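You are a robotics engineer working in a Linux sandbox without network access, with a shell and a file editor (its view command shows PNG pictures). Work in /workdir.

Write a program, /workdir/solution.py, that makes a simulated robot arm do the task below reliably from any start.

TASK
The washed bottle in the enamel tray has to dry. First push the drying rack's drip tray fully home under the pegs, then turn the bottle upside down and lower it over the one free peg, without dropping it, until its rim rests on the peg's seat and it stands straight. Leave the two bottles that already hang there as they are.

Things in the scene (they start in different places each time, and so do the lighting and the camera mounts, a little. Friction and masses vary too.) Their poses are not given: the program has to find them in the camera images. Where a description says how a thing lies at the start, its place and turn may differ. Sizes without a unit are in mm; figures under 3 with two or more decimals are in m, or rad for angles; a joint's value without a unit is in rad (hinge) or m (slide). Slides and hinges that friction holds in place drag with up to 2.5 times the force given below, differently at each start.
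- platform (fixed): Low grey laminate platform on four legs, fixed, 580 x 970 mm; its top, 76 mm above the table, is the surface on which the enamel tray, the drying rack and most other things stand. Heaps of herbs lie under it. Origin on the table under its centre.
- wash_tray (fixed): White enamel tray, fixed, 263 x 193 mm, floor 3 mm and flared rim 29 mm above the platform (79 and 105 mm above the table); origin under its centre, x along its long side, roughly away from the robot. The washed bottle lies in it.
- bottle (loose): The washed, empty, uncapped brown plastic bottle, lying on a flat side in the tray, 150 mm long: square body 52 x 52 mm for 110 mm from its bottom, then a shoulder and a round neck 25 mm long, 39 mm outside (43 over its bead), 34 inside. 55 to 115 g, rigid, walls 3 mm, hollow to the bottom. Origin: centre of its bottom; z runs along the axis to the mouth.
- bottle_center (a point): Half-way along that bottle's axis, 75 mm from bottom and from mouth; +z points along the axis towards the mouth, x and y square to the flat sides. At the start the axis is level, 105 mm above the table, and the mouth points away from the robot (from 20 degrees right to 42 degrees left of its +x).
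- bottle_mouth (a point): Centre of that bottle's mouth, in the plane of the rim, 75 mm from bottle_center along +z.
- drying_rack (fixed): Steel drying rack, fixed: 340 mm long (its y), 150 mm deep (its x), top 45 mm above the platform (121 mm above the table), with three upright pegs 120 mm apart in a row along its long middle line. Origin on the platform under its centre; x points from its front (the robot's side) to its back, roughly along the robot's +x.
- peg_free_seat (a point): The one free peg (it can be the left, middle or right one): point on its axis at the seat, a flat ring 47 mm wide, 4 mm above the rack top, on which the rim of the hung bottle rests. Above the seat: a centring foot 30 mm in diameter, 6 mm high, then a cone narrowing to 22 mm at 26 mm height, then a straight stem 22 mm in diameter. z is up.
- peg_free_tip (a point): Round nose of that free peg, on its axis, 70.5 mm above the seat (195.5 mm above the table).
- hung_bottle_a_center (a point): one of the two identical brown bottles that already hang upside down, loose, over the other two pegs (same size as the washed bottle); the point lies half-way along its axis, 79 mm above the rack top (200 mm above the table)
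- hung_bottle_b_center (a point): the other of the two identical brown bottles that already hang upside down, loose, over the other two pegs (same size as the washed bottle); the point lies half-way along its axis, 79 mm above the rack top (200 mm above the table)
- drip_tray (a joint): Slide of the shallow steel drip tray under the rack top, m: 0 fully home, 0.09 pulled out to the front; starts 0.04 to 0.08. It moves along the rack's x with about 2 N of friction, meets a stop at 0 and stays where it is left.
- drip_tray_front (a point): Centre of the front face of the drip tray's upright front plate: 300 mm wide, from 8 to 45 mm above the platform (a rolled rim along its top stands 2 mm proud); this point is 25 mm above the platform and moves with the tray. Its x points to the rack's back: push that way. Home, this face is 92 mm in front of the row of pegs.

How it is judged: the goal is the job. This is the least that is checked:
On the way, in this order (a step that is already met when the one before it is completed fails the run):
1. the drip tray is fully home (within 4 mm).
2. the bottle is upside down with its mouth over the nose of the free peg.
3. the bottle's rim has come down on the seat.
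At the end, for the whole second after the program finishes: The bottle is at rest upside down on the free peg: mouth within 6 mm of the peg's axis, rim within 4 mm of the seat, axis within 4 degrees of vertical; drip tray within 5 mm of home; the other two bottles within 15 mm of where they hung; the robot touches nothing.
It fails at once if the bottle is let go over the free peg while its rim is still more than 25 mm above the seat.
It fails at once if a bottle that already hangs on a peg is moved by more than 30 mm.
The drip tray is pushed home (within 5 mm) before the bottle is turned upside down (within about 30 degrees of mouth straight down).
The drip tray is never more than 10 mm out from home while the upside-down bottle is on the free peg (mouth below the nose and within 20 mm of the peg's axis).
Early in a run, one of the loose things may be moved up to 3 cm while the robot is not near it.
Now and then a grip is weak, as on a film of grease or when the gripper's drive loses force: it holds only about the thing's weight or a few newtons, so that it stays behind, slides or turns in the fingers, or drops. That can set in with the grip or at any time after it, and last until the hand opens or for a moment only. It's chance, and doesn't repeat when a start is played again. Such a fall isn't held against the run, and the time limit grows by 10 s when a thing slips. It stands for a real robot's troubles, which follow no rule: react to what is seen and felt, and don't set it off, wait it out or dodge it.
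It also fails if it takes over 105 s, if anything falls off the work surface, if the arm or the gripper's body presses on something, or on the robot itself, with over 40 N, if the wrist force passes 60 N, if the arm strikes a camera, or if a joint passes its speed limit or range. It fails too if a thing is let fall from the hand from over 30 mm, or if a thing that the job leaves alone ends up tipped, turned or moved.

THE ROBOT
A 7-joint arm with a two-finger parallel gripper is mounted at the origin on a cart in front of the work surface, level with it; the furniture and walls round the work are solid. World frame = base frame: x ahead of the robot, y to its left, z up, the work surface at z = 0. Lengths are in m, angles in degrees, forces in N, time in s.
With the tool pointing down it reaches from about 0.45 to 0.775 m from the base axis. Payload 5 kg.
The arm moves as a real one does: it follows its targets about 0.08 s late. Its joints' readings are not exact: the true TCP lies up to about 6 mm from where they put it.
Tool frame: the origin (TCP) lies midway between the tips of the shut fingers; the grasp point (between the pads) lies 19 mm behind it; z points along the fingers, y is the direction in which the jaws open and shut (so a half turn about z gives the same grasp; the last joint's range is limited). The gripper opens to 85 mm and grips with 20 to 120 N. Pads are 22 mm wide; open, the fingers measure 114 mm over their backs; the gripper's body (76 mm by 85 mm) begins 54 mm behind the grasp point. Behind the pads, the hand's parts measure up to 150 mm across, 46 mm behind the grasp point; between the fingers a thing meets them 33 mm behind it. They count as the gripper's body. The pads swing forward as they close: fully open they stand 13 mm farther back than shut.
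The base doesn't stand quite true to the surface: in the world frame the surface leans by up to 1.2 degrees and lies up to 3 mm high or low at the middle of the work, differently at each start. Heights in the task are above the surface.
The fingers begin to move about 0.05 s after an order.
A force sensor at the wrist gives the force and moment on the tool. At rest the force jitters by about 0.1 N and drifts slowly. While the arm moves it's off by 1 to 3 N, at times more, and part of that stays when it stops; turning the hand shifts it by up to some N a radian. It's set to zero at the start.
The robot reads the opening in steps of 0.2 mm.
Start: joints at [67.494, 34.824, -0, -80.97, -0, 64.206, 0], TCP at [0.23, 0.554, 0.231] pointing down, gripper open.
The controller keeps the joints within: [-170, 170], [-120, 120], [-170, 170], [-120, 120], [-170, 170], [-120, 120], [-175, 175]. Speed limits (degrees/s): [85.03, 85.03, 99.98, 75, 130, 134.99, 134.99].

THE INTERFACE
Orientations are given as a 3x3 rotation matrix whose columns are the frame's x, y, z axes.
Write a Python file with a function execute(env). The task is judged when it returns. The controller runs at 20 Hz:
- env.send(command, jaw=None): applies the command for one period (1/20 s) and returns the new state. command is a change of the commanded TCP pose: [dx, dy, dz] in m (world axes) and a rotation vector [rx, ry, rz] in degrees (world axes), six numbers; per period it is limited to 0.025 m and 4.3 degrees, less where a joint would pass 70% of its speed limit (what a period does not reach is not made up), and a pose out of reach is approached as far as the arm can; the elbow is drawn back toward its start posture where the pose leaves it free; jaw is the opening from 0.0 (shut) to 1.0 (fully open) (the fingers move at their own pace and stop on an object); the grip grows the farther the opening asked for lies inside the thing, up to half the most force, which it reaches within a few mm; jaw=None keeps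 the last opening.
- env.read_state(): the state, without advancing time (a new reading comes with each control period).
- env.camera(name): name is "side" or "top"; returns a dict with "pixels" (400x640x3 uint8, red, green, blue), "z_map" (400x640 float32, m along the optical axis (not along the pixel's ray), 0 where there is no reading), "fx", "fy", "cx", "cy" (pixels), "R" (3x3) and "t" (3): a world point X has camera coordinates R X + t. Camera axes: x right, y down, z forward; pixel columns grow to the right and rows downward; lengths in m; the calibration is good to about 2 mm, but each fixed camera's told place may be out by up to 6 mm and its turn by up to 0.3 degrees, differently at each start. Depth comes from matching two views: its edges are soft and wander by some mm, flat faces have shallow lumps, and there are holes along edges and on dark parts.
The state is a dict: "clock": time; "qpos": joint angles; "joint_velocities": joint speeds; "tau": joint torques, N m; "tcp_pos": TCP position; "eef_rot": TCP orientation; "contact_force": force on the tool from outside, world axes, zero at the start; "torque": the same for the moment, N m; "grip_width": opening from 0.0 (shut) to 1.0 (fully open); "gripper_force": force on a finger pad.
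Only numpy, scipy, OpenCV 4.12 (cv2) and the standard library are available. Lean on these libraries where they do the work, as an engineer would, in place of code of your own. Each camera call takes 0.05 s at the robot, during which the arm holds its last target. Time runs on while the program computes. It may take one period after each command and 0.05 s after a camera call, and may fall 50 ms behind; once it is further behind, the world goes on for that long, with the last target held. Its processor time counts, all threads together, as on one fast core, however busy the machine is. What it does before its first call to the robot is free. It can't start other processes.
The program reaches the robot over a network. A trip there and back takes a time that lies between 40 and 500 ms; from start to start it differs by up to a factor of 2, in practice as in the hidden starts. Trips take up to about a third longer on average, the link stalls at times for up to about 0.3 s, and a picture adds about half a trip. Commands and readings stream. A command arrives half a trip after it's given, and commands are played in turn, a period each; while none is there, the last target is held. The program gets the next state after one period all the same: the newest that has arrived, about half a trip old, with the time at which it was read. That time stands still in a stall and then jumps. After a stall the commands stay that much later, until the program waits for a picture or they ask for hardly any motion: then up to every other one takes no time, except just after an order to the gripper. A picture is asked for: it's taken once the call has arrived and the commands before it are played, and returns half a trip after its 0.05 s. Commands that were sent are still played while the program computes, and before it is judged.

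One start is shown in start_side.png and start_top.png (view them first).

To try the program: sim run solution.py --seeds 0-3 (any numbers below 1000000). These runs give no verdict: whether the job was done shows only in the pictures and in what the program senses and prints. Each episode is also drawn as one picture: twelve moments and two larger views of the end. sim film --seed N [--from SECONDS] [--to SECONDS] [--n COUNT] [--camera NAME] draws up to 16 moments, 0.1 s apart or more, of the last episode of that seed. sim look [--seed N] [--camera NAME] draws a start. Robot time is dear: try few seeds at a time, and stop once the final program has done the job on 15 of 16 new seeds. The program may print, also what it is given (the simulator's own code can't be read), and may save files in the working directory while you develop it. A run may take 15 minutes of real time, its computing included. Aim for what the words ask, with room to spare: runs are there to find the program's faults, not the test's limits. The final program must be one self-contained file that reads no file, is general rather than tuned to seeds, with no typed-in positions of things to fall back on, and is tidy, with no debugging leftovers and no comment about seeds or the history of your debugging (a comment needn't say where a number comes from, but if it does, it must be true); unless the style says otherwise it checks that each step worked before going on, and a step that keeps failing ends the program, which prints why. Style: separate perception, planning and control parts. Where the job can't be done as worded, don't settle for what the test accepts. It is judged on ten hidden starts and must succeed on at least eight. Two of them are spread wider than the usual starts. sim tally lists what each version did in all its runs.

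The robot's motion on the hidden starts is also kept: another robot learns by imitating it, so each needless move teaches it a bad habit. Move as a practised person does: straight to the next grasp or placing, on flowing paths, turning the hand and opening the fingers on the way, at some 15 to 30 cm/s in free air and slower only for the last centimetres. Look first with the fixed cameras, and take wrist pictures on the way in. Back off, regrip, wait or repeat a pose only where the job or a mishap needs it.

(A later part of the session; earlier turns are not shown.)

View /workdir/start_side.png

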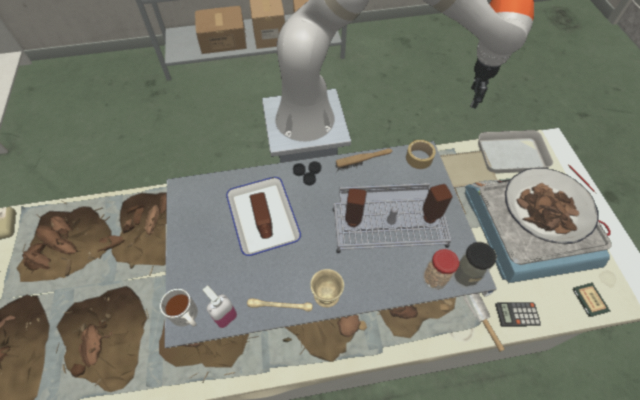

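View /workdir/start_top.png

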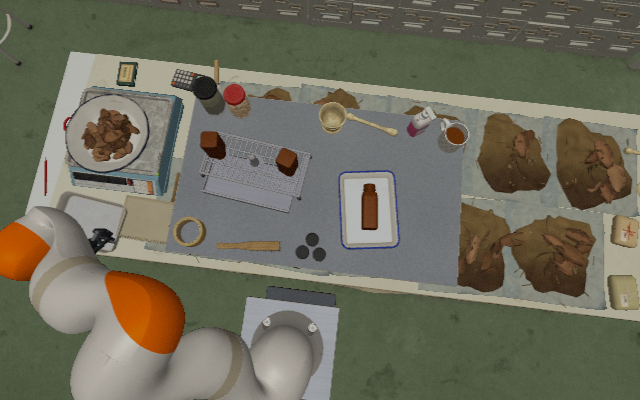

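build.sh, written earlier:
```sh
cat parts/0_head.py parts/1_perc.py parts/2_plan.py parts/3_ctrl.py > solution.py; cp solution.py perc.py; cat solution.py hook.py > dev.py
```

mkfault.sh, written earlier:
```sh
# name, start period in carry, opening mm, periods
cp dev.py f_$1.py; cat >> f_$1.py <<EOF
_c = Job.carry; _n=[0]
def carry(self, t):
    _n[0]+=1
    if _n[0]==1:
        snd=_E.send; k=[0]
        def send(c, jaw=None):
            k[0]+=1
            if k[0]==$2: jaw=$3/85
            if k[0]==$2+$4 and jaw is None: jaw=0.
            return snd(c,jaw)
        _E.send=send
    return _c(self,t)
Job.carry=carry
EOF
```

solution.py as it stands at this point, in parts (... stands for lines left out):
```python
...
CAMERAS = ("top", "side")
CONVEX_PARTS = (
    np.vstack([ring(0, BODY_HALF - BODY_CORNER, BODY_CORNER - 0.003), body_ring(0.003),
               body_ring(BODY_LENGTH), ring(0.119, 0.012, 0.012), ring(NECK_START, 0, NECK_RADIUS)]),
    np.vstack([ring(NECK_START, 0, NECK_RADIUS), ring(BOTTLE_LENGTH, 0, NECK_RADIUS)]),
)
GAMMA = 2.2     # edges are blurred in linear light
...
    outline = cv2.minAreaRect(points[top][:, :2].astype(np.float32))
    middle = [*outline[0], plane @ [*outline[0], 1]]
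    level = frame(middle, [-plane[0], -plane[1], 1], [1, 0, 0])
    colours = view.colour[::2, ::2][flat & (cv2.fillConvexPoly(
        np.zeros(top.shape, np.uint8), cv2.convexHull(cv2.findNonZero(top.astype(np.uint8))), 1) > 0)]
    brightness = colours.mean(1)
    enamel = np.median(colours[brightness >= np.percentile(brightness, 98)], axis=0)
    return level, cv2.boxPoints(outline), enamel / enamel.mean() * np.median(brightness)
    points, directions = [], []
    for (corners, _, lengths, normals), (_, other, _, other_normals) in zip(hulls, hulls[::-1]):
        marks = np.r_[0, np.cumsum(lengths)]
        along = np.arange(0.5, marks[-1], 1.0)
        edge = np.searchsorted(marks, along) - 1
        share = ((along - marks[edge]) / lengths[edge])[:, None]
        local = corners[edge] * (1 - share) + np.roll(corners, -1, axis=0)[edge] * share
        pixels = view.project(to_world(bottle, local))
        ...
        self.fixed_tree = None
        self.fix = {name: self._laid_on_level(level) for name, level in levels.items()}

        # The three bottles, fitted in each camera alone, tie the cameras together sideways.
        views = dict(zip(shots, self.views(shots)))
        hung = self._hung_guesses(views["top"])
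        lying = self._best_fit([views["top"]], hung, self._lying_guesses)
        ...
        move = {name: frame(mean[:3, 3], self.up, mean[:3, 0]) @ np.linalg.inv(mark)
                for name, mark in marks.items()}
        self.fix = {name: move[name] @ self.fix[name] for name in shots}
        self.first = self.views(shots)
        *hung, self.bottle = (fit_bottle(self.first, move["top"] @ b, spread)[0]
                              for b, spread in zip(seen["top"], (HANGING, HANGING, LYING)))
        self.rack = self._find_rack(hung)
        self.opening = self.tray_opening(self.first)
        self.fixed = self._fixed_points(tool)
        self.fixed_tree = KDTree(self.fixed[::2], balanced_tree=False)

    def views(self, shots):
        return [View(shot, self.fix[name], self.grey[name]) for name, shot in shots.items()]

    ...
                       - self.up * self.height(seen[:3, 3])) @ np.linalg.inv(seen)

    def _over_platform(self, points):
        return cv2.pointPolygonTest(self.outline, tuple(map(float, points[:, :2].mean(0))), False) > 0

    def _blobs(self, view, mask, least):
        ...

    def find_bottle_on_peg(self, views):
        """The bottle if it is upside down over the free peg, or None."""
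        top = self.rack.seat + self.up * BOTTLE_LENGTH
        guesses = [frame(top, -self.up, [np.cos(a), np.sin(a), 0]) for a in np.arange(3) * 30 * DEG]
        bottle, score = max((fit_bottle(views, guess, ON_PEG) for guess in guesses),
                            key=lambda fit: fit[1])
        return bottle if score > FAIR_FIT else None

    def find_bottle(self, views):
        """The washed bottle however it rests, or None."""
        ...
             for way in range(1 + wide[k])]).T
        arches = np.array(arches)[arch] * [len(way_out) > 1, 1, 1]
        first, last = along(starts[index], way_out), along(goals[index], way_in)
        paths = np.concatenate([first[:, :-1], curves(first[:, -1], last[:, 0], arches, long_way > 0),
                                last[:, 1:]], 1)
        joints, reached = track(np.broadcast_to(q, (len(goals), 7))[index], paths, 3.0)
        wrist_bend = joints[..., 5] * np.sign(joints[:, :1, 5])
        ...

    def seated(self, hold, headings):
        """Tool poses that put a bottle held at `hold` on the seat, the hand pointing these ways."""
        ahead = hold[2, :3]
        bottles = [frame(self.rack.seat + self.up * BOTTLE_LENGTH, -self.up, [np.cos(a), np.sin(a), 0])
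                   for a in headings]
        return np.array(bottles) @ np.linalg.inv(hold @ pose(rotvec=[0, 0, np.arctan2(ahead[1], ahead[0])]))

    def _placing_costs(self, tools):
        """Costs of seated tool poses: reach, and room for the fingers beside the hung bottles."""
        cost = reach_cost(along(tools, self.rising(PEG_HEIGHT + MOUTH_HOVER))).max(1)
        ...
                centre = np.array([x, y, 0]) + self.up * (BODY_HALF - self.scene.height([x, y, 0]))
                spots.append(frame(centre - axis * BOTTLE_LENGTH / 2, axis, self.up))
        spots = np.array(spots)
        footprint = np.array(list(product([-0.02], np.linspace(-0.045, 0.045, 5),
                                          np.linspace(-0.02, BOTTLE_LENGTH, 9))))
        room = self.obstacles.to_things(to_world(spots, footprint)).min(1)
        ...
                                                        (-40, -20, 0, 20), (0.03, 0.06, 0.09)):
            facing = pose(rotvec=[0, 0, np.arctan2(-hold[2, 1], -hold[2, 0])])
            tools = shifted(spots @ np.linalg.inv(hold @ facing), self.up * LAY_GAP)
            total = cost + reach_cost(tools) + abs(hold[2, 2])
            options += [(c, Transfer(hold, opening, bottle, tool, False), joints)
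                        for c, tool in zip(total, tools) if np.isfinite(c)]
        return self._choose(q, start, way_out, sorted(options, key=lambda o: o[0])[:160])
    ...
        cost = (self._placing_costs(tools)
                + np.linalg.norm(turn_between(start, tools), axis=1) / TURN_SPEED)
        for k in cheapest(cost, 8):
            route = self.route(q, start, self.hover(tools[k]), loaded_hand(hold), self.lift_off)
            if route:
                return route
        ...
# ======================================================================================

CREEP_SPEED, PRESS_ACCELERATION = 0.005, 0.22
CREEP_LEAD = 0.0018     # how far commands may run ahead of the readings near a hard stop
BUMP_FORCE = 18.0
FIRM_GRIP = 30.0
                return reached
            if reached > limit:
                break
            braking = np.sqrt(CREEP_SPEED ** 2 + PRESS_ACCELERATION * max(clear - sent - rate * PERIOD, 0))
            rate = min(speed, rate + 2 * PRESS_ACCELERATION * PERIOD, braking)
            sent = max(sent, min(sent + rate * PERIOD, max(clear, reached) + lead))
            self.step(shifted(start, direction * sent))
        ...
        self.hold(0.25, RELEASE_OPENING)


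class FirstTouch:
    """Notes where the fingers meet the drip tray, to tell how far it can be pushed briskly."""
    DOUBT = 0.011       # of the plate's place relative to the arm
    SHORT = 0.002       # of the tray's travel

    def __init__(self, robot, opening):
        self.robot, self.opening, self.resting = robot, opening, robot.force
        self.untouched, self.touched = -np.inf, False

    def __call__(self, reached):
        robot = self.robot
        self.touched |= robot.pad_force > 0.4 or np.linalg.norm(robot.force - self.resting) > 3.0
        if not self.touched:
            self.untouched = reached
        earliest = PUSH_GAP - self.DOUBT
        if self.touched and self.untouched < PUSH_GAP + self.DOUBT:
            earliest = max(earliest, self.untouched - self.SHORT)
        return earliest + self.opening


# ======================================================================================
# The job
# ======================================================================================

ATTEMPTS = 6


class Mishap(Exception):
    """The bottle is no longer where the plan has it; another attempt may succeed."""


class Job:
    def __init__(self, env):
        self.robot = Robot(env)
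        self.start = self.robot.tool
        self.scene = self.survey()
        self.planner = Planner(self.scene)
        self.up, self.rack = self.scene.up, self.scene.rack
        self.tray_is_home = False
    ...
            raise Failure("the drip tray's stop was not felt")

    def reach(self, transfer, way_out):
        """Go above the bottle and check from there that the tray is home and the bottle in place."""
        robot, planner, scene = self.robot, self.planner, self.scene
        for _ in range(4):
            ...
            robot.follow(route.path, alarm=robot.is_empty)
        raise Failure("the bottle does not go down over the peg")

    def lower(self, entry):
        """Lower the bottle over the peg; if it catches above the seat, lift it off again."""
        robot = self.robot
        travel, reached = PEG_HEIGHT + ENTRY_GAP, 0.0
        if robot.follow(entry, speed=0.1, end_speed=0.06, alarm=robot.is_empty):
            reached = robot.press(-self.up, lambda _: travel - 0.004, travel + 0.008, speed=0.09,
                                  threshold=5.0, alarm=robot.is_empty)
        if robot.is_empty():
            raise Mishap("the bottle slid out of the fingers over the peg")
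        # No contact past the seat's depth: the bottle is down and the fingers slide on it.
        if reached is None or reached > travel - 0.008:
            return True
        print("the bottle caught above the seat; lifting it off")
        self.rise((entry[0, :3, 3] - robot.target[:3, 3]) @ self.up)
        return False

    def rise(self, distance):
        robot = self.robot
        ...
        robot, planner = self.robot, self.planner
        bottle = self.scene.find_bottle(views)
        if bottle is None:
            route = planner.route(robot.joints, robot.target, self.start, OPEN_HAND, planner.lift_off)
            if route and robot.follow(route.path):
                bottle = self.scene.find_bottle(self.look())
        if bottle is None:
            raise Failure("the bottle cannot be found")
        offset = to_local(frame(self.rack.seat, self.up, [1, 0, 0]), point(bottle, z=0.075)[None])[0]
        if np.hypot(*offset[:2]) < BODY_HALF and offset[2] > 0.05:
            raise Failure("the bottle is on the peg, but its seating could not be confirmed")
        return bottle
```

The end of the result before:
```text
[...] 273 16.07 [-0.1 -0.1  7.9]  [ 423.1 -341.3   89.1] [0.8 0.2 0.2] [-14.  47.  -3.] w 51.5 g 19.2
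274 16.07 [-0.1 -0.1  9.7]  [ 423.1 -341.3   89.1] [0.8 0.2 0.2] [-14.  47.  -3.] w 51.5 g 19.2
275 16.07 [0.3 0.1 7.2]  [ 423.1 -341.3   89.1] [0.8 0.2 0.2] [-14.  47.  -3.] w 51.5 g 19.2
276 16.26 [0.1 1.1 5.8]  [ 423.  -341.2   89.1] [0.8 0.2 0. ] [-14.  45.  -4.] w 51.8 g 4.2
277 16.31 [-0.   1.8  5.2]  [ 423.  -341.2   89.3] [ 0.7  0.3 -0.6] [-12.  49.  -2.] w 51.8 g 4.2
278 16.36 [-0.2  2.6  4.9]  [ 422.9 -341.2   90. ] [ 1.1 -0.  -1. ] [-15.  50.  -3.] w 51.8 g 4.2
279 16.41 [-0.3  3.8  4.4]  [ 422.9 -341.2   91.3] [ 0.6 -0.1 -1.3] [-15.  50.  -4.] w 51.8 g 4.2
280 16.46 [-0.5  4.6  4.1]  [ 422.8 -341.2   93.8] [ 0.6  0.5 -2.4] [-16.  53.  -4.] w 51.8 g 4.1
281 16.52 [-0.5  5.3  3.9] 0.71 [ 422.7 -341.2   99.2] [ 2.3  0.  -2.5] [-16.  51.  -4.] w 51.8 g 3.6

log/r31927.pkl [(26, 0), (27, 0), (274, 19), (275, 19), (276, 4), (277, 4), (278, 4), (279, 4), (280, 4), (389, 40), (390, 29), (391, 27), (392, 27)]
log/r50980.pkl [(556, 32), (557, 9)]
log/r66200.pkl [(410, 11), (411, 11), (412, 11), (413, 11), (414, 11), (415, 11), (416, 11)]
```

```bash
cd /workdir; python3 - <<'E'
def sub(s,a,b):
    assert a in s,a
    return s.replace(a,b)
s=open('parts/3_ctrl.py').read()
s=sub(s,"CREEP_LEAD = 0.0018 ","CREEP_LEAD = 0.0021 ")
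a=s.index("class FirstTouch:"); b=s.index("# =====",a)
s=s[:a]+'''class FirstTouch:
    """Notes where the fingers meet the drip tray, to tell how far it can be pushed briskly."""
    DOUBT = 0.011       # of the plate's place relative to the arm
    SHORT = 0.002       # of the tray's travel

    def __init__(self, robot, opening):
        self.robot, self.opening, self.resting = robot, opening, robot.force
        self.untouched, self.touched = -np.inf, None

    def __call__(self, reached):
        robot = self.robot
        if self.touched is None:
            if robot.pad_force > 0.4 or np.linalg.norm(robot.force - self.resting) > 3.0:
                self.touched = reached
            else:
                self.untouched = reached
        earliest = PUSH_GAP - self.DOUBT
        if self.touched is not None and self.untouched < PUSH_GAP + self.DOUBT:
            # The touch lies between two readings; if they are far apart, lean on the cameras.
            touch = max(self.untouched, min(self.touched - 0.003, PUSH_GAP - 0.001))
            earliest = max(earliest, touch - self.SHORT)
        return earliest + self.opening


class GripWatch:
    """Alarm for an empty hand, or for a grip that faded and may have caught the bottle anew."""

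    def __init__(self, robot):
        self.robot, self.faded = robot, False

    def __call__(self):
        firm = self.robot.pad_force > FIRM_GRIP
        self.faded |= not firm
        return self.robot.is_empty() or (self.faded and firm)


'''+s[b:]
a=s.index("    def lower(self"); b=s.index("    def rise(")
s=s[:a]+'''    def lower(self, entry):
        """Lower the bottle to the seat; if it catches or shifts on the way, lift it off again."""
        robot, watch = self.robot, GripWatch(self.robot)
        travel = PEG_HEIGHT + ENTRY_GAP
        if robot.follow(entry, speed=0.1, end_speed=0.06, alarm=watch):
            robot.press(-self.up, lambda _: travel - 0.004, travel + 0.008, speed=0.09,
                        threshold=5.0, alarm=watch)
        if robot.is_empty():
            raise Mishap("the bottle slid out of the fingers over the peg")
        if (entry[-1, :3, 3] - robot.target[:3, 3]) @ self.up > travel - 0.008:
            return True
        print("the bottle caught or shifted above the seat; lifting it off")
        self.rise((entry[0, :3, 3] - robot.target[:3, 3]) @ self.up)
        return False

'''+s[b:]
s=sub(s,'''            braking = np.sqrt(CREEP_SPEED ** 2 + PRESS_ACCELERATION * max(clear - sent - rate * PERIOD, 0))
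''','''            left = max(clear - sent - rate * PERIOD, 0)
            braking = np.sqrt(CREEP_SPEED ** 2 + PRESS_ACCELERATION * left)
''')
s=sub(s,'''        offset = to_local(frame(self.rack.seat, self.up, [1, 0, 0]), point(bottle, z=0.075)[None])[0]
        if np.hypot(*offset[:2]) < BODY_HALF and offset[2] > 0.05:''','''        hung_middle = self.rack.seat + self.up * BOTTLE_LENGTH / 2
        if np.linalg.norm(point(bottle, z=BOTTLE_LENGTH / 2) - hung_middle) < BODY_HALF:''')
s=sub(s,'''            route = planner.route(robot.joints, robot.target, self.start, OPEN_HAND, planner.lift_off)
''','''            route = planner.route(robot.joints, robot.target, self.start, OPEN_HAND,
                                  planner.lift_off)
''')
s=sub(s,"Go above the bottle and check from there that the tray is home and the bottle in place.","Go above the bottle; check from there that the tray is home and the bottle in place.")
open('parts/3_ctrl.py','w').write(s)

s=open('parts/2_plan.py').read()
s=sub(s,"np.linspace(-0.045, 0.045, 5)","np.linspace(-0.06, 0.06, 7)")
s=sub(s,'''            total = cost + reach_cost(tools) + abs(hold[2, 2])
''','''            cramped = self.obstacles.to_things(to_world(tools, OPEN_HAND)).min(1) < 0.012
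            total = np.where(cramped, np.inf, cost + reach_cost(tools) + abs(hold[2, 2]))
''')
s=sub(s,'''        paths = np.concatenate([first[:, :-1], curves(first[:, -1], last[:, 0], arches, long_way > 0),
                                last[:, 1:]], 1)''','''        middle = curves(first[:, -1], last[:, 0], arches, long_way > 0)
        paths = np.concatenate([first[:, :-1], middle, last[:, 1:]], 1)''')
a=s.index("        ahead = hold[2, :3]"); b=s.index("    def _placing_costs")
s=s[:a]+'''        top = self.rack.seat + self.up * BOTTLE_LENGTH
        bottles = np.array([frame(top, -self.up, [np.cos(a), np.sin(a), 0]) for a in headings])
        facing = pose(rotvec=[0, 0, np.arctan2(hold[2, 1], hold[2, 0])])
        return bottles @ np.linalg.inv(hold @ facing)

'''+s[b:]
s=sub(s,'''            route = self.route(q, start, self.hover(tools[k]), loaded_hand(hold), self.lift_off)''','''            route = self.route(q, start, self.hover(tools[k]), loaded_hand(hold), self.lift_off)''')
open('parts/2_plan.py','w').write(s)

s=open('parts/1_perc.py').read()
s=sub(s,'''        along = np.arange(0.5, marks[-1], 1.0)
        edge = np.searchsorted(marks, along) - 1
        share = ((along - marks''','''        stops = np.arange(0.5, marks[-1], 1.0)
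        edge = np.searchsorted(marks, stops) - 1
        share = ((stops - marks''')
s=sub(s,'''               body_ring(BODY_LENGTH), ring(0.119, 0.012, 0.012), ring(NECK_START, 0, NECK_RADIUS)]),''','''               body_ring(BODY_LENGTH), ring(0.119, 0.012, 0.012),
               ring(NECK_START, 0, NECK_RADIUS)]),''')
s=sub(s,'''    colours = view.colour[::2, ::2][flat & (cv2.fillConvexPoly(
        np.zeros(top.shape, np.uint8), cv2.convexHull(cv2.findNonZero(top.astype(np.uint8))), 1) > 0)]
''','''    hull = cv2.convexHull(cv2.findNonZero(top.astype(np.uint8)))
    inside = cv2.fillConvexPoly(np.zeros(top.shape, np.uint8), hull, 1) > 0
    colours = view.colour[::2, ::2][flat & inside]
''')
s=sub(s,'''        return cv2.pointPolygonTest(self.outline, tuple(map(float, points[:, :2].mean(0))), False) > 0''','''        return cv2.pointPolygonTest(self.outline, points[:, :2].mean(0).tolist(), False) > 0''')
a=s.index("\n        # The three bottles, fitted"); b=s.index("        self.first = self.views(shots)"); c=s.index("        self.rack = self._find_rack"); d=s.index("    def views(self")
body=s[a:b].split("\n",2)[2]
s=s[:a]+'''        guesses = self._register(shots)
        self.first = self.views(shots)
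        *hung, self.bottle = (fit_bottle(self.first, guess, spread)[0]
                              for guess, spread in zip(guesses, (HANGING, HANGING, LYING)))
'''+s[c:d]+'''    def _register(self, shots):
        """Tie the cameras together sideways by the three bottles; returns their rough poses."""
'''+body+'''        return [move["top"] @ bottle for bottle in seen["top"]]

'''+s[d:]
open('parts/1_perc.py','w').write(s)
E
sh build.sh; awk 'length>100{print NR": "$0}' solution.py; sed -n '/^# Planning/,$p' solution.py
```

```bash
cd /workdir; export OMP_NUM_THREADS=1 OPENBLAS_NUM_THREADS=1; for k in 0 1 2 3; do python3 t6.py $((k*60)) $((k*60+60)) > log/syn$k.txt 2>&1 & done; wait; cat log/syn?.txt | grep -E "RELAY|FAIL|Error|NOCARRY|ok 0|minJ6 [0-9] "|cut -c1-140; cat log/syn?.txt | wc -l; sh mkfault.sh drop 52 60 5; sim run f_drop.py --seeds 17
```

```text
879:         cost[easy] = np.where(np.minimum(room, beside - 0.004) > 0.002, ease[easy], np.inf) + 200 * (
993:             options += [(total[k], Transfer(hold, opening, bottle, self.hover(tools[k]), True), joints)
998:         """Poses of a bottle lying in a clear place, across the arm so that any slant is in reach."""
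# Planning
# ======================================================================================

SHOULDER, UPPER_ARM, FOREARM, HAND = np.array([0, 0, 0.36]), 0.42, 0.40, 0.2994
JOINT_RANGE = np.array([155, 105, 60, 118.2, 155, 110, 167]) * DEG     # inside the true limits
JOINT_SPEED = np.array([85, 85, 100, 75, 130, 135, 135]) * DEG * 0.55
ELBOW_PULL = 0.5 * np.array([0, 0, 1, 0, 1, 0, 0])    # the controller's pull to zero, per second
SPEED, TURN_SPEED, SIDEWAYS_ACCELERATION, RAMP_TIME = 0.28, 70 * DEG, 0.4, 0.55
FREE_MARGIN = 0.02
# Shapes of a curve: how far it rises, how far it drops, whether it tucks in towards the base.
ARCHES = ((0.02, 0.04, 0), (0.09, 0.09, 0), (0.03, 0.04, 1), (0.1, 0.08, 1), (0.13, 0.16, 0),
          (0.18, 0.06, 1), (0.08, 0.26, 0), (0.2, 0.24, 0), (0.26, 0.12, 1), (0.16, 0.38, 0),
          (0.36, 0.16, 1))
TUCKED_SPAN, BASE_RADIUS = 0.43, 0.15
GRASP_HOVER, LIFT, MOUTH_HOVER, ENTRY_GAP = 0.075, 0.03, 0.032, 0.003
RELEASE_OPENING = 0.066
# Ways to grip, in order of preference: pads' height over the bottle's axis, opening on the way in.
GRIPS = ((0.005, 0.082), (0.011, 0.082), (0.011, 0.072), (0.017, 0.072))
PUSH_HEIGHT, PUSH_GAP, LAY_GAP = 0.028, 0.008, 0.010


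def cheapest(costs, count=None):
    """Indices of the finite costs, cheapest first."""
    return [k for k in np.argsort(costs) if np.isfinite(costs[k])][:count]


def forward(q):
    """Tool poses and Jacobians for a batch of joint vectors."""
    x, y, z = np.broadcast_to(np.eye(3)[:, None], (3, len(q), 3))
    position, axes, origins = np.broadcast_to(SHOULDER, x.shape), [], []
    for k, (c, s) in enumerate(zip(np.cos(q.T)[..., None], np.sin(q.T)[..., None])):
        origins.append(position)
        if k % 2 == 0:
            axes.append(z)
            x, y = c * x + s * y, c * y - s * x
        else:
            sign = -1 if k == 3 else 1
            axes.append(sign * y)
            x, z = c * x - sign * s * z, c * z + sign * s * x
            position = position + z * (UPPER_ARM, FOREARM, HAND)[k // 2]
    axes, origins = np.stack(axes, 1), np.stack(origins, 1)
    jacobian = np.concatenate([np.cross(axes, position[:, None] - origins), axes], 2)
    return np.stack([-x, -y, z, position], 2), jacobian.transpose(0, 2, 1)


def track(q, paths, duration):
    """Joint paths the controller makes of tool paths: least motion, elbow drawn back."""
    q = np.broadcast_to(q, (len(paths), 7))
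    joints, stray = [], np.zeros(len(paths))
    for goal in paths.transpose(1, 0, 2, 3):
        for pull in (duration / paths.shape[1], 0):
            T, J = forward(q)
            spin = goal[:, :3, :3] @ T[:, :, :3].transpose(0, 2, 1)
            spin = (spin - spin.transpose(0, 2, 1))[:, (2, 0, 1), (1, 2, 0)] / 2
            error = np.concatenate([goal[:, :3, 3] - T[:, :, 3], spin], 1)[..., None]
            drift = (-pull * ELBOW_PULL * q)[..., None]
            Jt = J.transpose(0, 2, 1)
            step = drift + Jt @ np.linalg.solve(J @ Jt + 1e-5 * np.eye(6), error - J @ drift)
            q = q + step[..., 0]
        stray = np.maximum(stray, np.abs(error).max((1, 2)))
        joints.append(q)
    joints = np.stack(joints, 1)
    allowed = np.maximum(JOINT_RANGE, np.abs(joints[:, :1]) + 0.2 * DEG)
    return joints, (np.abs(joints) < allowed).all((1, 2)) & (stray < 0.05)


def wrist_polar(wrist):
    offset = wrist - SHOULDER
    return np.stack([np.arctan2(offset[..., 1], offset[..., 0]),
                     np.linalg.norm(offset, axis=-1), offset[..., 2]], -1)


def elbow_degrees(tools):
    span = np.linalg.norm(point(tools, z=-HAND) - SHOULDER, axis=-1)
    cosine = (span ** 2 - UPPER_ARM ** 2 - FOREARM ** 2) / (2 * UPPER_ARM * FOREARM)
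    return np.arccos(np.clip(cosine, -1, 1)) / DEG


def reach_cost(tools):
    """0 for poses in easy reach, rising as the elbow nears its limits, infinite beyond."""
    elbow = elbow_degrees(tools)
    cost = (np.maximum(elbow - 112, 0) / 5) ** 2 + (np.maximum(50 - elbow, 0) / 20) ** 2
    return np.where((elbow < 117.3) & (elbow > 25), cost, np.inf)


def curves(starts, goals, arches, long_way, count=32):
    """Paths that leave and arrive vertically while the hand turns about one axis.

    The wrist moves on a Bezier curve in (bearing, distance from the shoulder, height),
    which keeps it within the elbow's range.
    """
    a, b = point(starts, z=-HAND), point(goals, z=-HAND)
    rise, drop = np.eye(3)[2] * arches.T[:2, :, None]
    control = wrist_polar(np.stack([a, a + rise, b + drop, b]))
    control[1:3, :, 1] += arches[:, 2] * (TUCKED_SPAN - control[1:3, :, 1])
    u = np.linspace(0, 1, count)
    bearing, span, height = BPoly(control[:, None], [0, 1])(u).transpose(2, 1, 0)
    radius = np.sqrt(np.maximum(span ** 2 - height ** 2, 0.01))
    wrist = SHOULDER + np.stack([radius * np.cos(bearing), radius * np.sin(bearing), height], -1)
    turn = turn_between(starts, goals)
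    angle = np.linalg.norm(turn, axis=1, keepdims=True) + 1e-9
    turn = np.where(long_way[:, None], turn * (1 - 2 * np.pi / angle), turn)
    turns = turn[:, None] * (u * u * (3 - 2 * u))[:, None]
    paths = np.tile(np.eye(4), (len(starts), count, 1, 1))
    paths[..., :3, :3] = (Rotation.from_rotvec(turns.reshape(-1, 3)).as_matrix()
                          .reshape(-1, count, 3, 3) @ starts[:, None, :3, :3])
    paths[..., :3, 3] = wrist + HAND * paths[..., :3, 2]
    return paths


def bend(*offsets, count=7):
    """Points along the Bezier curve with these control points."""
    return BPoly(np.array(offsets, float)[:, None], [0, 1])(np.linspace(0, 1, count))


def along(T, offsets):
    return shifted(np.tile(T[..., None, :, :], (len(offsets), 1, 1)), offsets)


def glide(start, goal, drop=(0, 0, 0), count=12):
    """A short path from one pose to another that comes in along -drop."""
    u = np.linspace(0, 1, count)
    travel = goal[:3, 3] - start[:3, 3]
    path = along(start, bend((0, 0, 0), travel + drop, travel, count=count))
    turns = turn_between(start, goal) * (u * (2 - u))[:, None]
    path[:, :3, :3] = Rotation.from_rotvec(turns).as_matrix() @ start[:3, :3]
    return path


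def step_times(paths, joints, speed=SPEED):
    """Least time for each step of the paths under the limits on speed and turning."""
    steps = np.diff(paths[..., :3, 3], axis=-2)
    length = np.linalg.norm(steps, axis=-1)
    heading = steps / (length[..., None] + 1e-9)
    veer = np.linalg.norm(np.gradient(heading, axis=-2), axis=-1)
    turn = np.linalg.norm(np.diff(paths[..., :3, :3], axis=-3), axis=(-1, -2)) / np.sqrt(2)
    limits = np.stack([length / speed, turn / TURN_SPEED,
                       np.sqrt(length * veer / SIDEWAYS_ACCELERATION),
                       (np.abs(np.diff(joints, axis=-2)) / JOINT_SPEED).max(-1)])
    return np.sum(limits ** 6, axis=0) ** (1 / 6) + 1e-6


def schedule(q, path, speed=SPEED, end_speed=0.0):
    """One pose per control period along a path, from rest to rest or to `end_speed`."""
    joints, _ = track(q, path[None], 2.5)
    if end_speed:
        left = np.linalg.norm(path[1:, :3, 3] - path[-1, :3, 3], axis=1)
        speed = np.minimum(speed, end_speed + 3 * left)
    marks = np.r_[0, np.cumsum(step_times(path, joints[0], speed))]
    count = int(np.ceil(marks[-1] / PERIOD))
    ramp = np.hanning(min(int(RAMP_TIME / PERIOD), count + 2) + 2)[1:-1]
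    rate = np.convolve(np.ones(count + (len(ramp) if end_speed else 0)), ramp / ramp.sum())
    progress = np.cumsum(rate) * marks[-1] / count
    progress = np.minimum(progress[progress < marks[-1] + 1e-6], marks[-1])
    poses = np.tile(np.eye(4), (len(progress), 1, 1))
    poses[:, :3, 3] = make_interp_spline(marks, path[:, :3, 3], k=1)(progress)
    poses[:, :3, :3] = Slerp(marks, Rotation.from_matrix(path[:, :3, :3]))(progress).as_matrix()
    return poses


@cache
def hand_points(opening):
    """Points on the outside of the fingers, the gripper's body and the wrist (tool frame)."""
    def block(half_x, y_range, z_range):
        xs, ys, zs = (np.linspace(a, b, int(np.ceil(abs(b - a) / 0.014)) + 1)
                      for a, b in ((-half_x, half_x), y_range, z_range))
        grid = np.array(list(product(xs[[0, -1]], ys, zs)))
        return np.vstack([grid, grid * [1, -1, 1]])

    half, tip = opening / 2, -0.013 * (opening / JAW_SPAN) ** 2.4
    body = [ring(z, 0, 1, 20) * [0.038, 0.043, 1] for z in np.linspace(-0.073, -0.16, 6)]
    wrist = [ring(z, 0, r, 20) for z, r in ((-0.17, 0.05), (-0.2, 0.055), (-0.235, 0.07),
                                            (-0.27, 0.075), (-0.3, 0.075), (-0.34, 0.07))]
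    return np.vstack([block(PAD_HALF, (half, half + 0.0145), (tip, tip - 0.036)),
                      block(0.014, (half + 0.01, half + 0.0325), (tip - 0.043, tip - 0.056)),
                      block(0.014, (0.055, 0.068), (-0.085, -0.11)),
                      block(0.0195, (0.012, half + 0.012), (tip - 0.045, tip - 0.058)),
                      *body, *wrist])


SHUT_HAND, HOLDING_HAND, RELEASING_HAND, OPEN_HAND = map(
    hand_points, (0, 2 * BODY_HALF, RELEASE_OPENING, JAW_SPAN))
BOTTLE_POINTS = np.vstack([body_ring(z, 12) for z in np.linspace(0, BODY_LENGTH, 5)]
                          + [ring(z, 0, NECK_RADIUS, 12) for z in (0.135, BOTTLE_LENGTH)])


def loaded_hand(hold):
    """The hand's points together with those of a bottle held at `hold` (tool frame)."""
    return np.vstack([HOLDING_HAND, to_world(hold, BOTTLE_POINTS)])


class Obstacles:
    """Distances to the platform, the things on it, the hung bottles and the robot's base."""
    CELL, RANGE = 0.005, 0.035
    THIN_RIMS = 0.005       # the soft depth shows thin rims lower than they are

    def __init__(self, scene):
        self.scene, cloud = scene, scene.fixed
        self.low = np.r_[scene.outline.min(0) - 0.15, 0]
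        shape = np.ceil((np.ptp(scene.outline, axis=0) + 0.3) / self.CELL).astype(int)
        cells = np.round((cloud[:, :2] - self.low[:2]) / self.CELL).astype(int)
        inside = ((cells >= 0) & (cells < shape)).all(1)
        tops = np.zeros(shape)
        np.maximum.at(tops, tuple(cells[inside].T), cloud[inside, 2] + self.THIN_RIMS)
        levels = np.arange(0, tops.max() + self.RANGE + self.CELL, self.CELL)
        flat = np.array([cv2.distanceTransform((tops < z).astype(np.uint8), cv2.DIST_L2, 5)
                         for z in levels])
        reach = int(round(self.RANGE / self.CELL))
        flat = np.minimum(flat, reach) ** 2
        field = flat.copy()
        for k in range(1, reach):
            np.minimum(field[k:], flat[:-k] + k * k, out=field[k:])
        self.field = (np.sqrt(field) * self.CELL).transpose(1, 2, 0)

    def to_hung(self, points):
        return np.minimum(*(bottle_distance(to_local(b, points)) for b in self.scene.rack.hung))

    def to_things(self, points):
        cells = np.moveaxis((points - self.low) / self.CELL, -1, 0)
        return ndimage.map_coordinates(self.field, cells, order=1, cval=self.RANGE)

    def clearance(self, poses, shape):
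        """Least distance of a shape (points in the moving frame) at each of the poses."""
        points = to_world(poses, shape)
        to_base = np.hypot(points[..., 0], points[..., 1]) - BASE_RADIUS
        return np.minimum.reduce([self.to_things(points), self.to_hung(points), to_base,
                                  self.scene.height(points)]).min(-1)


@dataclass
class Route:
    path: np.ndarray
    joints: np.ndarray      # at its end
    cost: float             # about its time in seconds


@dataclass
class Push:
    path: np.ndarray        # ends PUSH_GAP in front of the plate
    direction: np.ndarray
    opening: float
    home: np.ndarray        # tool pose with the tray at its stop
    joints: np.ndarray
    way_out: np.ndarray


@dataclass
class Transfer:
    hold: np.ndarray        # the bottle's pose in the tool frame
    opening: float          # of the fingers on the way in
    bottle: np.ndarray      # where the bottle is taken from
    goal: np.ndarray        # tool pose at the end of the carry
    to_peg: bool            # False: the bottle is only laid down where it can be gripped better

    @property
    def grasp(self):
        return self.bottle @ np.linalg.inv(self.hold)


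class Planner:
    STAY = np.zeros((1, 3))

    def __init__(self, scene):
        self.scene, self.rack, self.up = scene, scene.rack, scene.up
        self.obstacles = Obstacles(scene)
        self.lift_off = self.rising(0.005)

    def rising(self, height):
        return bend((0, 0, 0), self.up * height, count=4)

    def _trials(self, q, starts, goals, arches, way_out, way_in):
        """Paths for each start and goal: every arch, turning either way; with their costs."""
        wide = np.linalg.norm(turn_between(starts, goals), axis=1) > 120 * DEG
        index, arch, long_way = np.array(
            [(k, a, way) for k in range(len(goals)) for a in range(len(arches))
             for way in range(1 + wide[k])]).T
        arches = np.array(arches)[arch] * [len(way_out) > 1, 1, 1]
        first, last = along(starts[index], way_out), along(goals[index], way_in)
        middle = curves(first[:, -1], last[:, 0], arches, long_way > 0)
        paths = np.concatenate([first[:, :-1], middle, last[:, 1:]], 1)
        joints, reached = track(np.broadcast_to(q, (len(goals), 7))[index], paths, 3.0)
        wrist_bend = joints[..., 5] * np.sign(joints[:, :1, 5])
        reached &= (wrist_bend.min(1) > 7 * DEG) | (wrist_bend[:, 0] < 10 * DEG)
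        straight_wrist = np.maximum(1 - wrist_bend.min(1) / (20 * DEG), 0)
        strain = np.maximum(np.abs(joints[..., [2, 4, 5, 6]]) - JOINT_RANGE[[2, 4, 5, 6]]
                            + 25 * DEG, 0).max((1, 2)) / (25 * DEG)
        radius = np.linalg.norm(paths[..., :2, 3], axis=-1)
        inward = np.maximum(radius[:, [0, -1]].min(1) - radius.min(1), 0)
        cost = step_times(paths, joints).sum(1) + 2 * straight_wrist + strain ** 2 + 8 * inward
        return index, paths, joints, np.where(reached, cost, np.inf)

    def _is_clear(self, path, shape, swing):
        """The path keeps its margin, which shrinks only towards ends that are close to things."""
        clearance = self.obstacles.clearance(path, shape)
        if swing:
            dangling = point(path, z=-GRASP_POINT)[:, None] - self.rising(0.115)
            clearance = np.minimum(clearance, self.obstacles.to_hung(dangling).min(1))
        needed = np.full(len(path), FREE_MARGIN)
        for end in (0, -1):
            away = np.linalg.norm(path[:, :3, 3] - path[end, :3, 3], axis=1)
            needed = np.minimum(needed, clearance[end] - 0.003 + 0.12 * away)
        return bool(np.all(clearance >= needed))

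    def route(self, q, start, goal, shape, way_out=STAY, way_in=STAY, swing=False):
< truncated lines 308-565 >
...eturn self.state["gripper_force"]

    def step(self, target=None, opening=None):
        target = self.target if target is None else target
        shift = target[:3, 3] - self.target[:3, 3]
        command = np.r_[shift, turn_between(self.target, target) / DEG]
        self.state = self.env.send(command, None if opening is None else opening / JAW_SPAN)
        self.target, self.velocity = target, shift / PERIOD

    def hold(self, duration, opening=None, until=lambda: False):
        """Stand still for a time or until a condition holds; returns whether it did."""
        for _ in range(round(duration / PERIOD)):
            self.step(opening=opening)
            if until():
                return True
        return False

    def look(self, names=CAMERAS):
        """Take pictures; if the arm is at rest by then, re-base the target on its pose."""
        shots = {name: self.env.camera(name) for name in names}
        self.state = self.env.read_state()
        twist = forward(self.joints[None])[1][0] @ self.state["joint_velocities"] * DEG
        if np.linalg.norm(twist[:3]) < 0.004 and np.linalg.norm(twist[3:]) < DEG:
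            self.target = self.tool
        return shots

    def follow(self, path, speed=SPEED, end_speed=0.0, opening=None, alarm=lambda: False):
        """Move along a path, setting the fingers once under way.

        Brakes and returns False on the alarm or on a bump.
        """
        poses = schedule(self.joints, path, speed, end_speed)
        for k, target in enumerate(poses):
            self.step(target, opening if k >= len(poses) // 4 else None)
            under_way = np.linalg.norm(self.tool[:3, 3] - path[0, :3, 3]) > 0.008
            bumped = under_way and np.linalg.norm(self.force) > BUMP_FORCE
            if bumped or alarm():
                self._brake(poses[max(k - 1, 0)], 0 if bumped else 4)
                return False
        return True

    def _brake(self, previous, periods):
        shift, turn = self.target[:3, 3] - previous[:3, 3], turn_between(previous, self.target)
        for share in np.linspace(1, 0, periods + 2)[1:-1]:
            target = shifted(self.target, shift * share)
            target[:3, :3] = pose(rotvec=turn * share)[:3, :3] @ target[:3, :3]
            self.step(target)

    def press(self, direction, free, limit, speed, threshold, alarm=lambda: False):
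        """Advance until the force against the motion passes `threshold`.

        Moves briskly for `free(reached)` metres, then creeps with the commands kept just ahead
        of the late readings, which bounds the force at a hard stop. Returns how far the tool
        had come at the contact, or None on the alarm or after `limit` metres without contact.
        """
        start, resting = self.target, self.force
        sent, rate = 0.0, max(self.velocity @ direction, 0.0)
        lead = CREEP_LEAD * (1 - 0.55 * (start[:3, 2] @ direction) ** 2)    # stiffest end-on
        deadline = self.state["clock"] + 12.0
        while self.state["clock"] < deadline and not alarm():
            reached = (self.tool[:3, 3] - start[:3, 3]) @ direction
            clear = free(reached)
            knocks = 10.0 if reached < clear - 0.008 else 0.0
            if (resting - self.force) @ direction > threshold + knocks:
                self.step(shifted(start, direction * (reached - 0.0005)))
                return reached
            if reached > limit:
                break
            left = max(clear - sent - rate * PERIOD, 0)
            braking = np.sqrt(CREEP_SPEED ** 2 + PRESS_ACCELERATION * left)
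            rate = min(speed, rate + 2 * PRESS_ACCELERATION * PERIOD, braking)
            sent = max(sent, min(sent + rate * PERIOD, max(clear, reached) + lead))
            self.step(shifted(start, direction * sent))
        return None

    def grip(self):
        """Close on the bottle; returns whether it is held firmly."""
        for gap in (0.016, 0.011, 0.007, 0.004, 0.002, 0.0, -0.002):
            self.step(opening=2 * BODY_HALF + gap)
        return self.hold(1.3, 0.0, lambda: self.pad_force > FIRM_GRIP) and not self.is_empty()

    def is_empty(self):
        return self.opening < 2 * NECK_RADIUS - 0.005

    def release(self):
        self.hold(0.25, RELEASE_OPENING)


class FirstTouch:
    """Notes where the fingers meet the drip tray, to tell how far it can be pushed briskly."""
    DOUBT = 0.011       # of the plate's place relative to the arm
    SHORT = 0.002       # of the tray's travel

    def __init__(self, robot, opening):
        self.robot, self.opening, self.resting = robot, opening, robot.force
        self.untouched, self.touched = -np.inf, None

    def __call__(self, reached):
        robot = self.robot
        if self.touched is None:
            if robot.pad_force > 0.4 or np.linalg.norm(robot.force - self.resting) > 3.0:
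                self.touched = reached
            else:
                self.untouched = reached
        earliest = PUSH_GAP - self.DOUBT
        if self.touched is not None and self.untouched < PUSH_GAP + self.DOUBT:
            # The touch lies between two readings; if they are far apart, lean on the cameras.
            touch = max(self.untouched, min(self.touched - 0.003, PUSH_GAP - 0.001))
            earliest = max(earliest, touch - self.SHORT)
        return earliest + self.opening


class GripWatch:
    """Alarm for an empty hand, or for a grip that faded and may have caught the bottle anew."""

    def __init__(self, robot):
        self.robot, self.faded = robot, False

    def __call__(self):
        firm = self.robot.pad_force > FIRM_GRIP
        self.faded |= not firm
        return self.robot.is_empty() or (self.faded and firm)


# ======================================================================================
# The job
# ======================================================================================

ATTEMPTS = 6


class Mishap(Exception):
    """The bottle is no longer where the plan has it; another attempt may succeed."""


class Job:
    def __init__(self, env):
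        self.robot = Robot(env)
        self.start = self.robot.tool
        self.scene = self.survey()
        self.planner = Planner(self.scene)
        self.up, self.rack = self.scene.up, self.scene.rack
        self.tray_is_home = False

    def survey(self):
        """The scene from both cameras; looks again if something moved between the pictures."""
        for _ in range(3):
            try:
                return Scene(self.robot.look(), self.start)
            except Failure as failure:
                reason = failure
        raise reason

    def run(self):
        robot, planner = self.robot, self.planner
        push = planner.push(robot.joints, robot.target, self.scene.opening)
        transfer = planner.transfer(push.joints, push.home, push.way_out, self.scene.bottle)
        self.push_tray(push)
        way_out = push.way_out
        for _ in range(ATTEMPTS):
            try:
                transfer = self.reach(transfer, way_out)
                self.pick(transfer)
                self.carry(transfer)
                if transfer.to_peg:
                    self.hang(transfer.hold)
                else:
                    self.lay_down()
            except Mishap as mishap:
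                print(f"{mishap}; looking again")
            self.withdraw()
            views = self.look()
            if self.is_hung(views):
                return
            bottle, way_out = self.locate(views), planner.lift_off
            transfer = planner.transfer(robot.joints, robot.target, way_out, bottle)
        raise Failure(f"the bottle is not on the peg after {ATTEMPTS} attempts")

    def look(self, names=CAMERAS):
        return self.scene.views(self.robot.look(names))

    def push_tray(self, push):
        """Push until the tray's stop is felt."""
        robot = self.robot
        if not robot.follow(push.path, end_speed=0.04, opening=0.0):
            raise Failure("the hand met something on its way to the drip tray")
        limit = PUSH_GAP + push.opening + 0.018
        if robot.press(push.direction, FirstTouch(robot, push.opening), limit, speed=0.06,
                       threshold=8.5) is None:
            raise Failure("the drip tray's stop was not felt")

    def reach(self, transfer, way_out):
        """Go above the bottle; check from there that the tray is home and the bottle in place."""
        robot, planner, scene = self.robot, self.planner, self.scene
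        for _ in range(4):
            route = planner.approach(robot.joints, robot.target, transfer, way_out)
            if route is None:
                transfer = planner.transfer(robot.joints, robot.target, way_out, transfer.bottle)
                continue
            if not robot.follow(route.path, opening=transfer.opening):
                raise Mishap("the hand met something on its way to the bottle")
            views, way_out = self.look(["side"]), planner.lift_off
            opening = 0.0 if self.tray_is_home else scene.tray_opening(views)
            self.tray_is_home = opening < 0.005
            if not self.tray_is_home:
                push = planner.push(robot.joints, robot.target, opening)
                self.push_tray(push)
                way_out = push.way_out
                continue
            transfer = replace(transfer, bottle=scene.refind_bottle(views, transfer.bottle))
            if planner.is_workable(robot.joints, robot.target, transfer):
                return transfer
            transfer = planner.transfer(robot.joints, robot.target, way_out, transfer.bottle)
        raise Failure("the drip tray does not stay home, or no grasp stays in reach")

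    def pick(self, transfer):
        robot = self.robot
        if not robot.follow(self.planner.descent(robot.target, transfer.grasp), speed=0.16,
                            alarm=lambda: robot.pad_force > 5.0):
            raise Mishap("the fingers met something on their way down")
        if not robot.grip():
            raise Mishap("the grip is empty or weak")

    def carry(self, transfer):
        """Lift and turn the bottle. If it only shifts in the fingers, `hang` sees to that."""
        robot = self.robot
        route = self.planner.carry(robot.joints, robot.target, transfer)
        if route is None:
            raise Mishap("there is no clear way with the bottle")
        arrived = robot.follow(route.path, alarm=robot.is_empty)
        if robot.is_empty():
            raise Mishap("the bottle slid out of the fingers")
        if not arrived and not transfer.to_peg:
            raise Failure("the carried bottle met something")

    def lay_down(self):
        self.robot.press(-self.up, lambda _: LAY_GAP / 2, LAY_GAP + 0.006, speed=0.03,
                         threshold=4.0)

    def see_held(self, hold):
        """Where the held bottle is, in the cameras' frame."""
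        robot = self.robot
        for _ in range(2):
            bottle = self.scene.find_held_bottle(self.look(), robot.target, robot.target @ hold)
            if robot.is_empty() or (bottle is None and robot.pad_force < 0.5):
                raise Mishap("the bottle slid out of the fingers")
            if bottle is not None:
                return bottle
        raise Failure("the bottle in the fingers cannot be made out")

    def hang(self, hold):
        """Line the mouth up with the peg by sight, then lower the bottle to the seat by feel."""
        robot, planner = self.robot, self.planner
        for _ in range(5):
            bottle = self.see_held(hold)
            hold = np.linalg.inv(robot.target) @ bottle
            entry = planner.entry(robot.target, bottle)
            if entry is not None:
                if self.lower(entry):
                    return
                continue
            print("the bottle has shifted in the fingers; lining it up again")
            route = planner.realign(robot.joints, robot.target, hold)
            if route is None:
                raise Failure("the bottle cannot be lined up with the peg as it is held")
            robot.follow(route.path, alarm=robot.is_empty)
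        raise Failure("the bottle does not go down over the peg")

    def lower(self, entry):
        """Lower the bottle to the seat; if it catches or shifts on the way, lift it off again."""
        robot, watch = self.robot, GripWatch(self.robot)
        travel = PEG_HEIGHT + ENTRY_GAP
        if robot.follow(entry, speed=0.1, end_speed=0.06, alarm=watch):
            robot.press(-self.up, lambda _: travel - 0.004, travel + 0.008, speed=0.09,
                        threshold=5.0, alarm=watch)
        if robot.is_empty():
            raise Mishap("the bottle slid out of the fingers over the peg")
        if (entry[-1, :3, 3] - robot.target[:3, 3]) @ self.up > travel - 0.008:
            return True
        print("the bottle caught or shifted above the seat; lifting it off")
        self.rise((entry[0, :3, 3] - robot.target[:3, 3]) @ self.up)
        return False

    def rise(self, distance):
        robot = self.robot
        if distance > 0.005:
            robot.follow(glide(robot.target, shifted(robot.target, self.up * distance)), speed=0.18)

    def withdraw(self):
        """Open the fingers and, unless they are well above everything, lift them clear."""
        self.robot.release()
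        clear = SEAT_HEIGHT + BOTTLE_LENGTH + 0.05
        self.rise(min(GRASP_HOVER, clear - self.scene.height(self.robot.target[:3, 3])))

    def is_hung(self, views):
        bottle = self.scene.find_bottle_on_peg(views)
        if bottle is None:
            return False
        if (np.linalg.norm(point(bottle, z=BOTTLE_LENGTH) - self.rack.seat) > 0.008
                or angle_between(bottle[:3, 2], -self.up) > 4 * DEG):
            raise Failure("the bottle is on the peg but does not stand straight on its seat")
        return True

    def locate(self, views):
        """Find the loose bottle, moving the arm out of the way if it hides it."""
        robot, planner = self.robot, self.planner
        bottle = self.scene.find_bottle(views)
        if bottle is None:
            route = planner.route(robot.joints, robot.target, self.start, OPEN_HAND,
                                  planner.lift_off)
            if route and robot.follow(route.path):
                bottle = self.scene.find_bottle(self.look())
        if bottle is None:
            raise Failure("the bottle cannot be found")
        hung_middle = self.rack.seat + self.up * BOTTLE_LENGTH / 2
        if np.linalg.norm(point(bottle, z=BOTTLE_LENGTH / 2) - hung_middle) < BODY_HALF:
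            raise Failure("the bottle is on the peg, but its seating could not be confirmed")
        return bottle


def execute(env):
    try:
        Job(env).run()
        print("the drip tray is home and the bottle hangs on the free peg")
    except Failure as failure:
        print(f"stopped: {failure}")
```

```text
2 rack 0.57 0.07  14 k  0 open 66 bottle 0.52 -0.29 -32 THEN 1 t0.2 pushroom 21 25 RELAY sl 0 hd -174 room -73 T 2.3 ok 1 rmin 0.55 | T 2.3 
11 rack 0.55 0.12   4 k  1 open 65 bottle 0.42 -0.20 -46 THEN 1 t0.2 pushroom 22 63 RELAY sl -0 hd -174 room -73 T 3.2 ok 1 rmin 0.45 | T 2.
13 rack 0.65 0.22  14 k  1 open 79 bottle 0.41 -0.17  22 THEN 1 t0.2 pushroom 14 24 RELAY sl -0 hd -174 room -73 T 2.7 ok 1 rmin 0.45 | T 2.
67 rack 0.59 0.02   1 k  0 open 76 bottle 0.52 -0.37 -16 t0.2 pushroom 14 38 peg sl 35 hd -61 room 8 T 4.3 ok 1 rmin 0.60 | T 4.0 ok 1 minJ6
69 rack 0.61 0.13  16 k  0 open 67 bottle 0.49 -0.23  13 THEN 1 t0.2 pushroom 13 72 RELAY sl 0 hd -174 room -73 T 2.5 ok 1 rmin 0.55 | T 1.7
85 rack 0.54 0.12  -2 k  0 open 61 bottle 0.57 -0.24 -26 THEN 1 t0.2 pushroom 25 27 RELAY sl -0 hd -174 room -73 T 3.1 ok 1 rmin 0.58 | T 2.
113 rack 0.54 0.03 -16 k  0 open 68 bottle 0.49 -0.28   7 THEN 1 t0.5 pushroom 27 23 RELAY sl 20 hd -64 room -77 T 3.7 ok 1 rmin 0.58 | T 4.
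142 rack 0.53 0.02   7 k  0 open 58 bottle 0.55 -0.30 -27 THEN 1 t0.3 pushroom 23 37 RELAY sl -0 hd -174 room -73 T 2.1 ok 1 rmin 0.59 | T 3
168 rack 0.57 0.00  14 k  0 open 57 bottle 0.52 -0.39 -43 THEN 0 t0.5 pushroom 26 54 RELAY sl -0 hd -174 room -73 T 2.6 ok 1 rmin 0.58 | T 4
170 rack 0.64 0.25  16 k -1 open 67 bottle 0.43 -0.16 -51 THEN 1 t0.2 pushroom 17 24 RELAY sl -0 hd -174 room -73 T 2.8 ok 1 rmin 0.47 | T 2
189 rack 0.60 0.03  -2 k  0 open 56 bottle 0.42 -0.44 -31 THEN 1 t0.2 pushroom 16 63 RELAY sl -0 hd -174 room -73 T 3.0 ok 1 rmin 0.56 | T 2
193 rack 0.60 0.06   9 k  0 open 71 bottle 0.40 -0.34   5 THEN 1 t0.2 pushroom 17 50 RELAY sl -0 hd -174 room -73 T 2.6 ok 1 rmin 0.54 | T 2
240
seed 17: ran (71.13 s, 3.12 s of it while the program computed)
  peaks (forces smoothed over 0.04 s; joint_speed as a share of its limit): {'wrist_N': 26.53, 'joint_speed': 0.52}
  printed:
         1.1 tray_opening [0:0] Fmax 0 55.2
         1.4 transfer [0:0] Fmax 0 peg 1 slant 50 head -59
         6.2 press [47:95] Fmax 14 reached 67.2 free 65.7 F [-11.3   1.2   8.6] touch 12.5 open 55.2
        10.7 tray_opening [175:175] Fmax 0 -3.3
        10.8 reach [95:175] Fmax 26 moved [0. 0. 0.]
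        12.6 pick [175:210] Fmax 4 w 51.1 pad 55
       carry raised Mishap('the bottle slid out of the fingers') 210 283
    the bottle slid out of the fingers; looking again
        16.5 withdraw [283:288] Fmax 2 
        17.6 find_bottle_on_peg [288:288] Fmax 0 False
        17.6 locate [288:288] Fmax 0 mouth-seat [144.3 -89.7 -20.3] tilt 90.0
        17.8 transfer [288:288] Fmax 0 peg 0 slant -20 head 81
        20.4 reach [288:330] Fmax 5 moved [0. 0. 0.]
        22.1 pick [330:364] Fmax 7 w 51.5 pad 61
        25.0 carry [364:422] Fmax 7 w 51.5 pad 62 q [-32.4  57.2  27.8 -61.5  -2.5  67.1 -95.6]
        26.0 press [422:442] Fmax 7 reached 5.8 free 5.0 F [-1.4 -0.   6.4] 
        27.2 withdraw [442:466] Fmax 16 
        28.3 find_bottle_on_peg [466:466] Fmax 0 False
        28.4 locate [466:466] Fmax 0 mouth-seat [ 128.8 -344.6  -20.4] tilt 90.0
        28.5 transfer [466:466] Fmax 0 peg 0 slant -0 head 80
        30.2 reach [466:486] Fmax 2 moved [0. 0. 0.]
        31.9 pick [486:519] Fmax 6 w 51.5 pad 61
        33.1 carry [519:543] Fmax 7 w 51.3 pad 62 q [-12.   52.2   1.8 -63.8  -0.6  64.  -91.4]
        34.8 press [543:577] Fmax 11 reached 7.1 free 5.0 F [-2.1  0.4 10.6] 
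        35.9 withdraw [577:601] Fmax 17 
        37.1 find_bottle_on_peg [601:601] Fmax 0 False
        37.3 locate [601:601] Fmax 0 mouth-seat [ 122.7 -342.7  -25.8] tilt 88.6
        37.4 transfer [601:601] Fmax 0 peg 0 slant -0 head 80
        38.9 reach [601:620] Fmax 2 moved [0. 0. 0.]
        40.6 pick [620:654] Fmax 19 w 51.3 pad 61
        42.0 carry [654:683] Fmax 9 w 51.3 pad 62 q [-12.1  47.7   0.9 -70.8   0.3  61.5 -91.9]
        44.8 press [683:738] Fmax 6 reached 9.6 free 5.0 F [-0.7 -1.3  5.7] 
        46.0 withdraw [738:762] Fmax 8 
        47.1 find_bottle_on_peg [762:762] Fmax 0 False
        47.1 locate [762:762] Fmax 0 mouth-seat [  95.3 -344.4  -20.1] tilt 90.0
        47.4 transfer [762:762] Fmax 0 peg 0 slant -0 head 80
        48.7 reach [762:777] Fmax 3 moved [0. 0. 0.]
        50.4 pick [777:811] Fmax 9 w 51.3 pad 61
        51.5 carry [811:835] Fmax 11 w 51.3 pad 64 q [-12.   47.6   0.8 -70.8   0.3  61.5 -92. ]
        52.9 press [835:861] Fmax 11 reached 6.3 free 5.0 F [-2.2  0.5 10.9] 
        54.1 withdraw [861:885] Fmax 16 
        55.1 find_bottle_on_peg [885:885] Fmax 0 False
        55.2 locate [885:885] Fmax 0 mouth-seat [  98.3 -344.6  -20. ] tilt 90.0
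        55.4 transfer [885:885] Fmax 0 peg 1 slant 45 head 56
        57.8 reach [885:918] Fmax 6 moved [0. 0. 0.]
        59.5 pick [918:952] Fmax 5 w 51.3 pad 61
        62.6 carry [952:1013] Fmax 5 w 51.1 pad 62 q [  -7.2   12.3    6.4 -102.9   50.1   49.3  -86. ]
        63.6 see_held [1013:1013] Fmax 0 mouth-seat [ -1.6  -4.8 103.8] tilt 0.3
        67.4 press [1025:1089] Fmax 13 reached 74.6 free 69.5 F [-1.4 -1.3 13. ] 
        68.6 withdraw [1089:1113] Fmax 27 
        69.6 find_bottle_on_peg [1113:1113] Fmax 0 mouth-seat [-0.5 -1.1 -0.3] tilt 0.7
    the drip tray is home and the bottle hangs on the free peg
    log 60112 min pad while held 0.0
seed 17 drawn, picture: /workdir/pics/film_34_17.png
1 run
```

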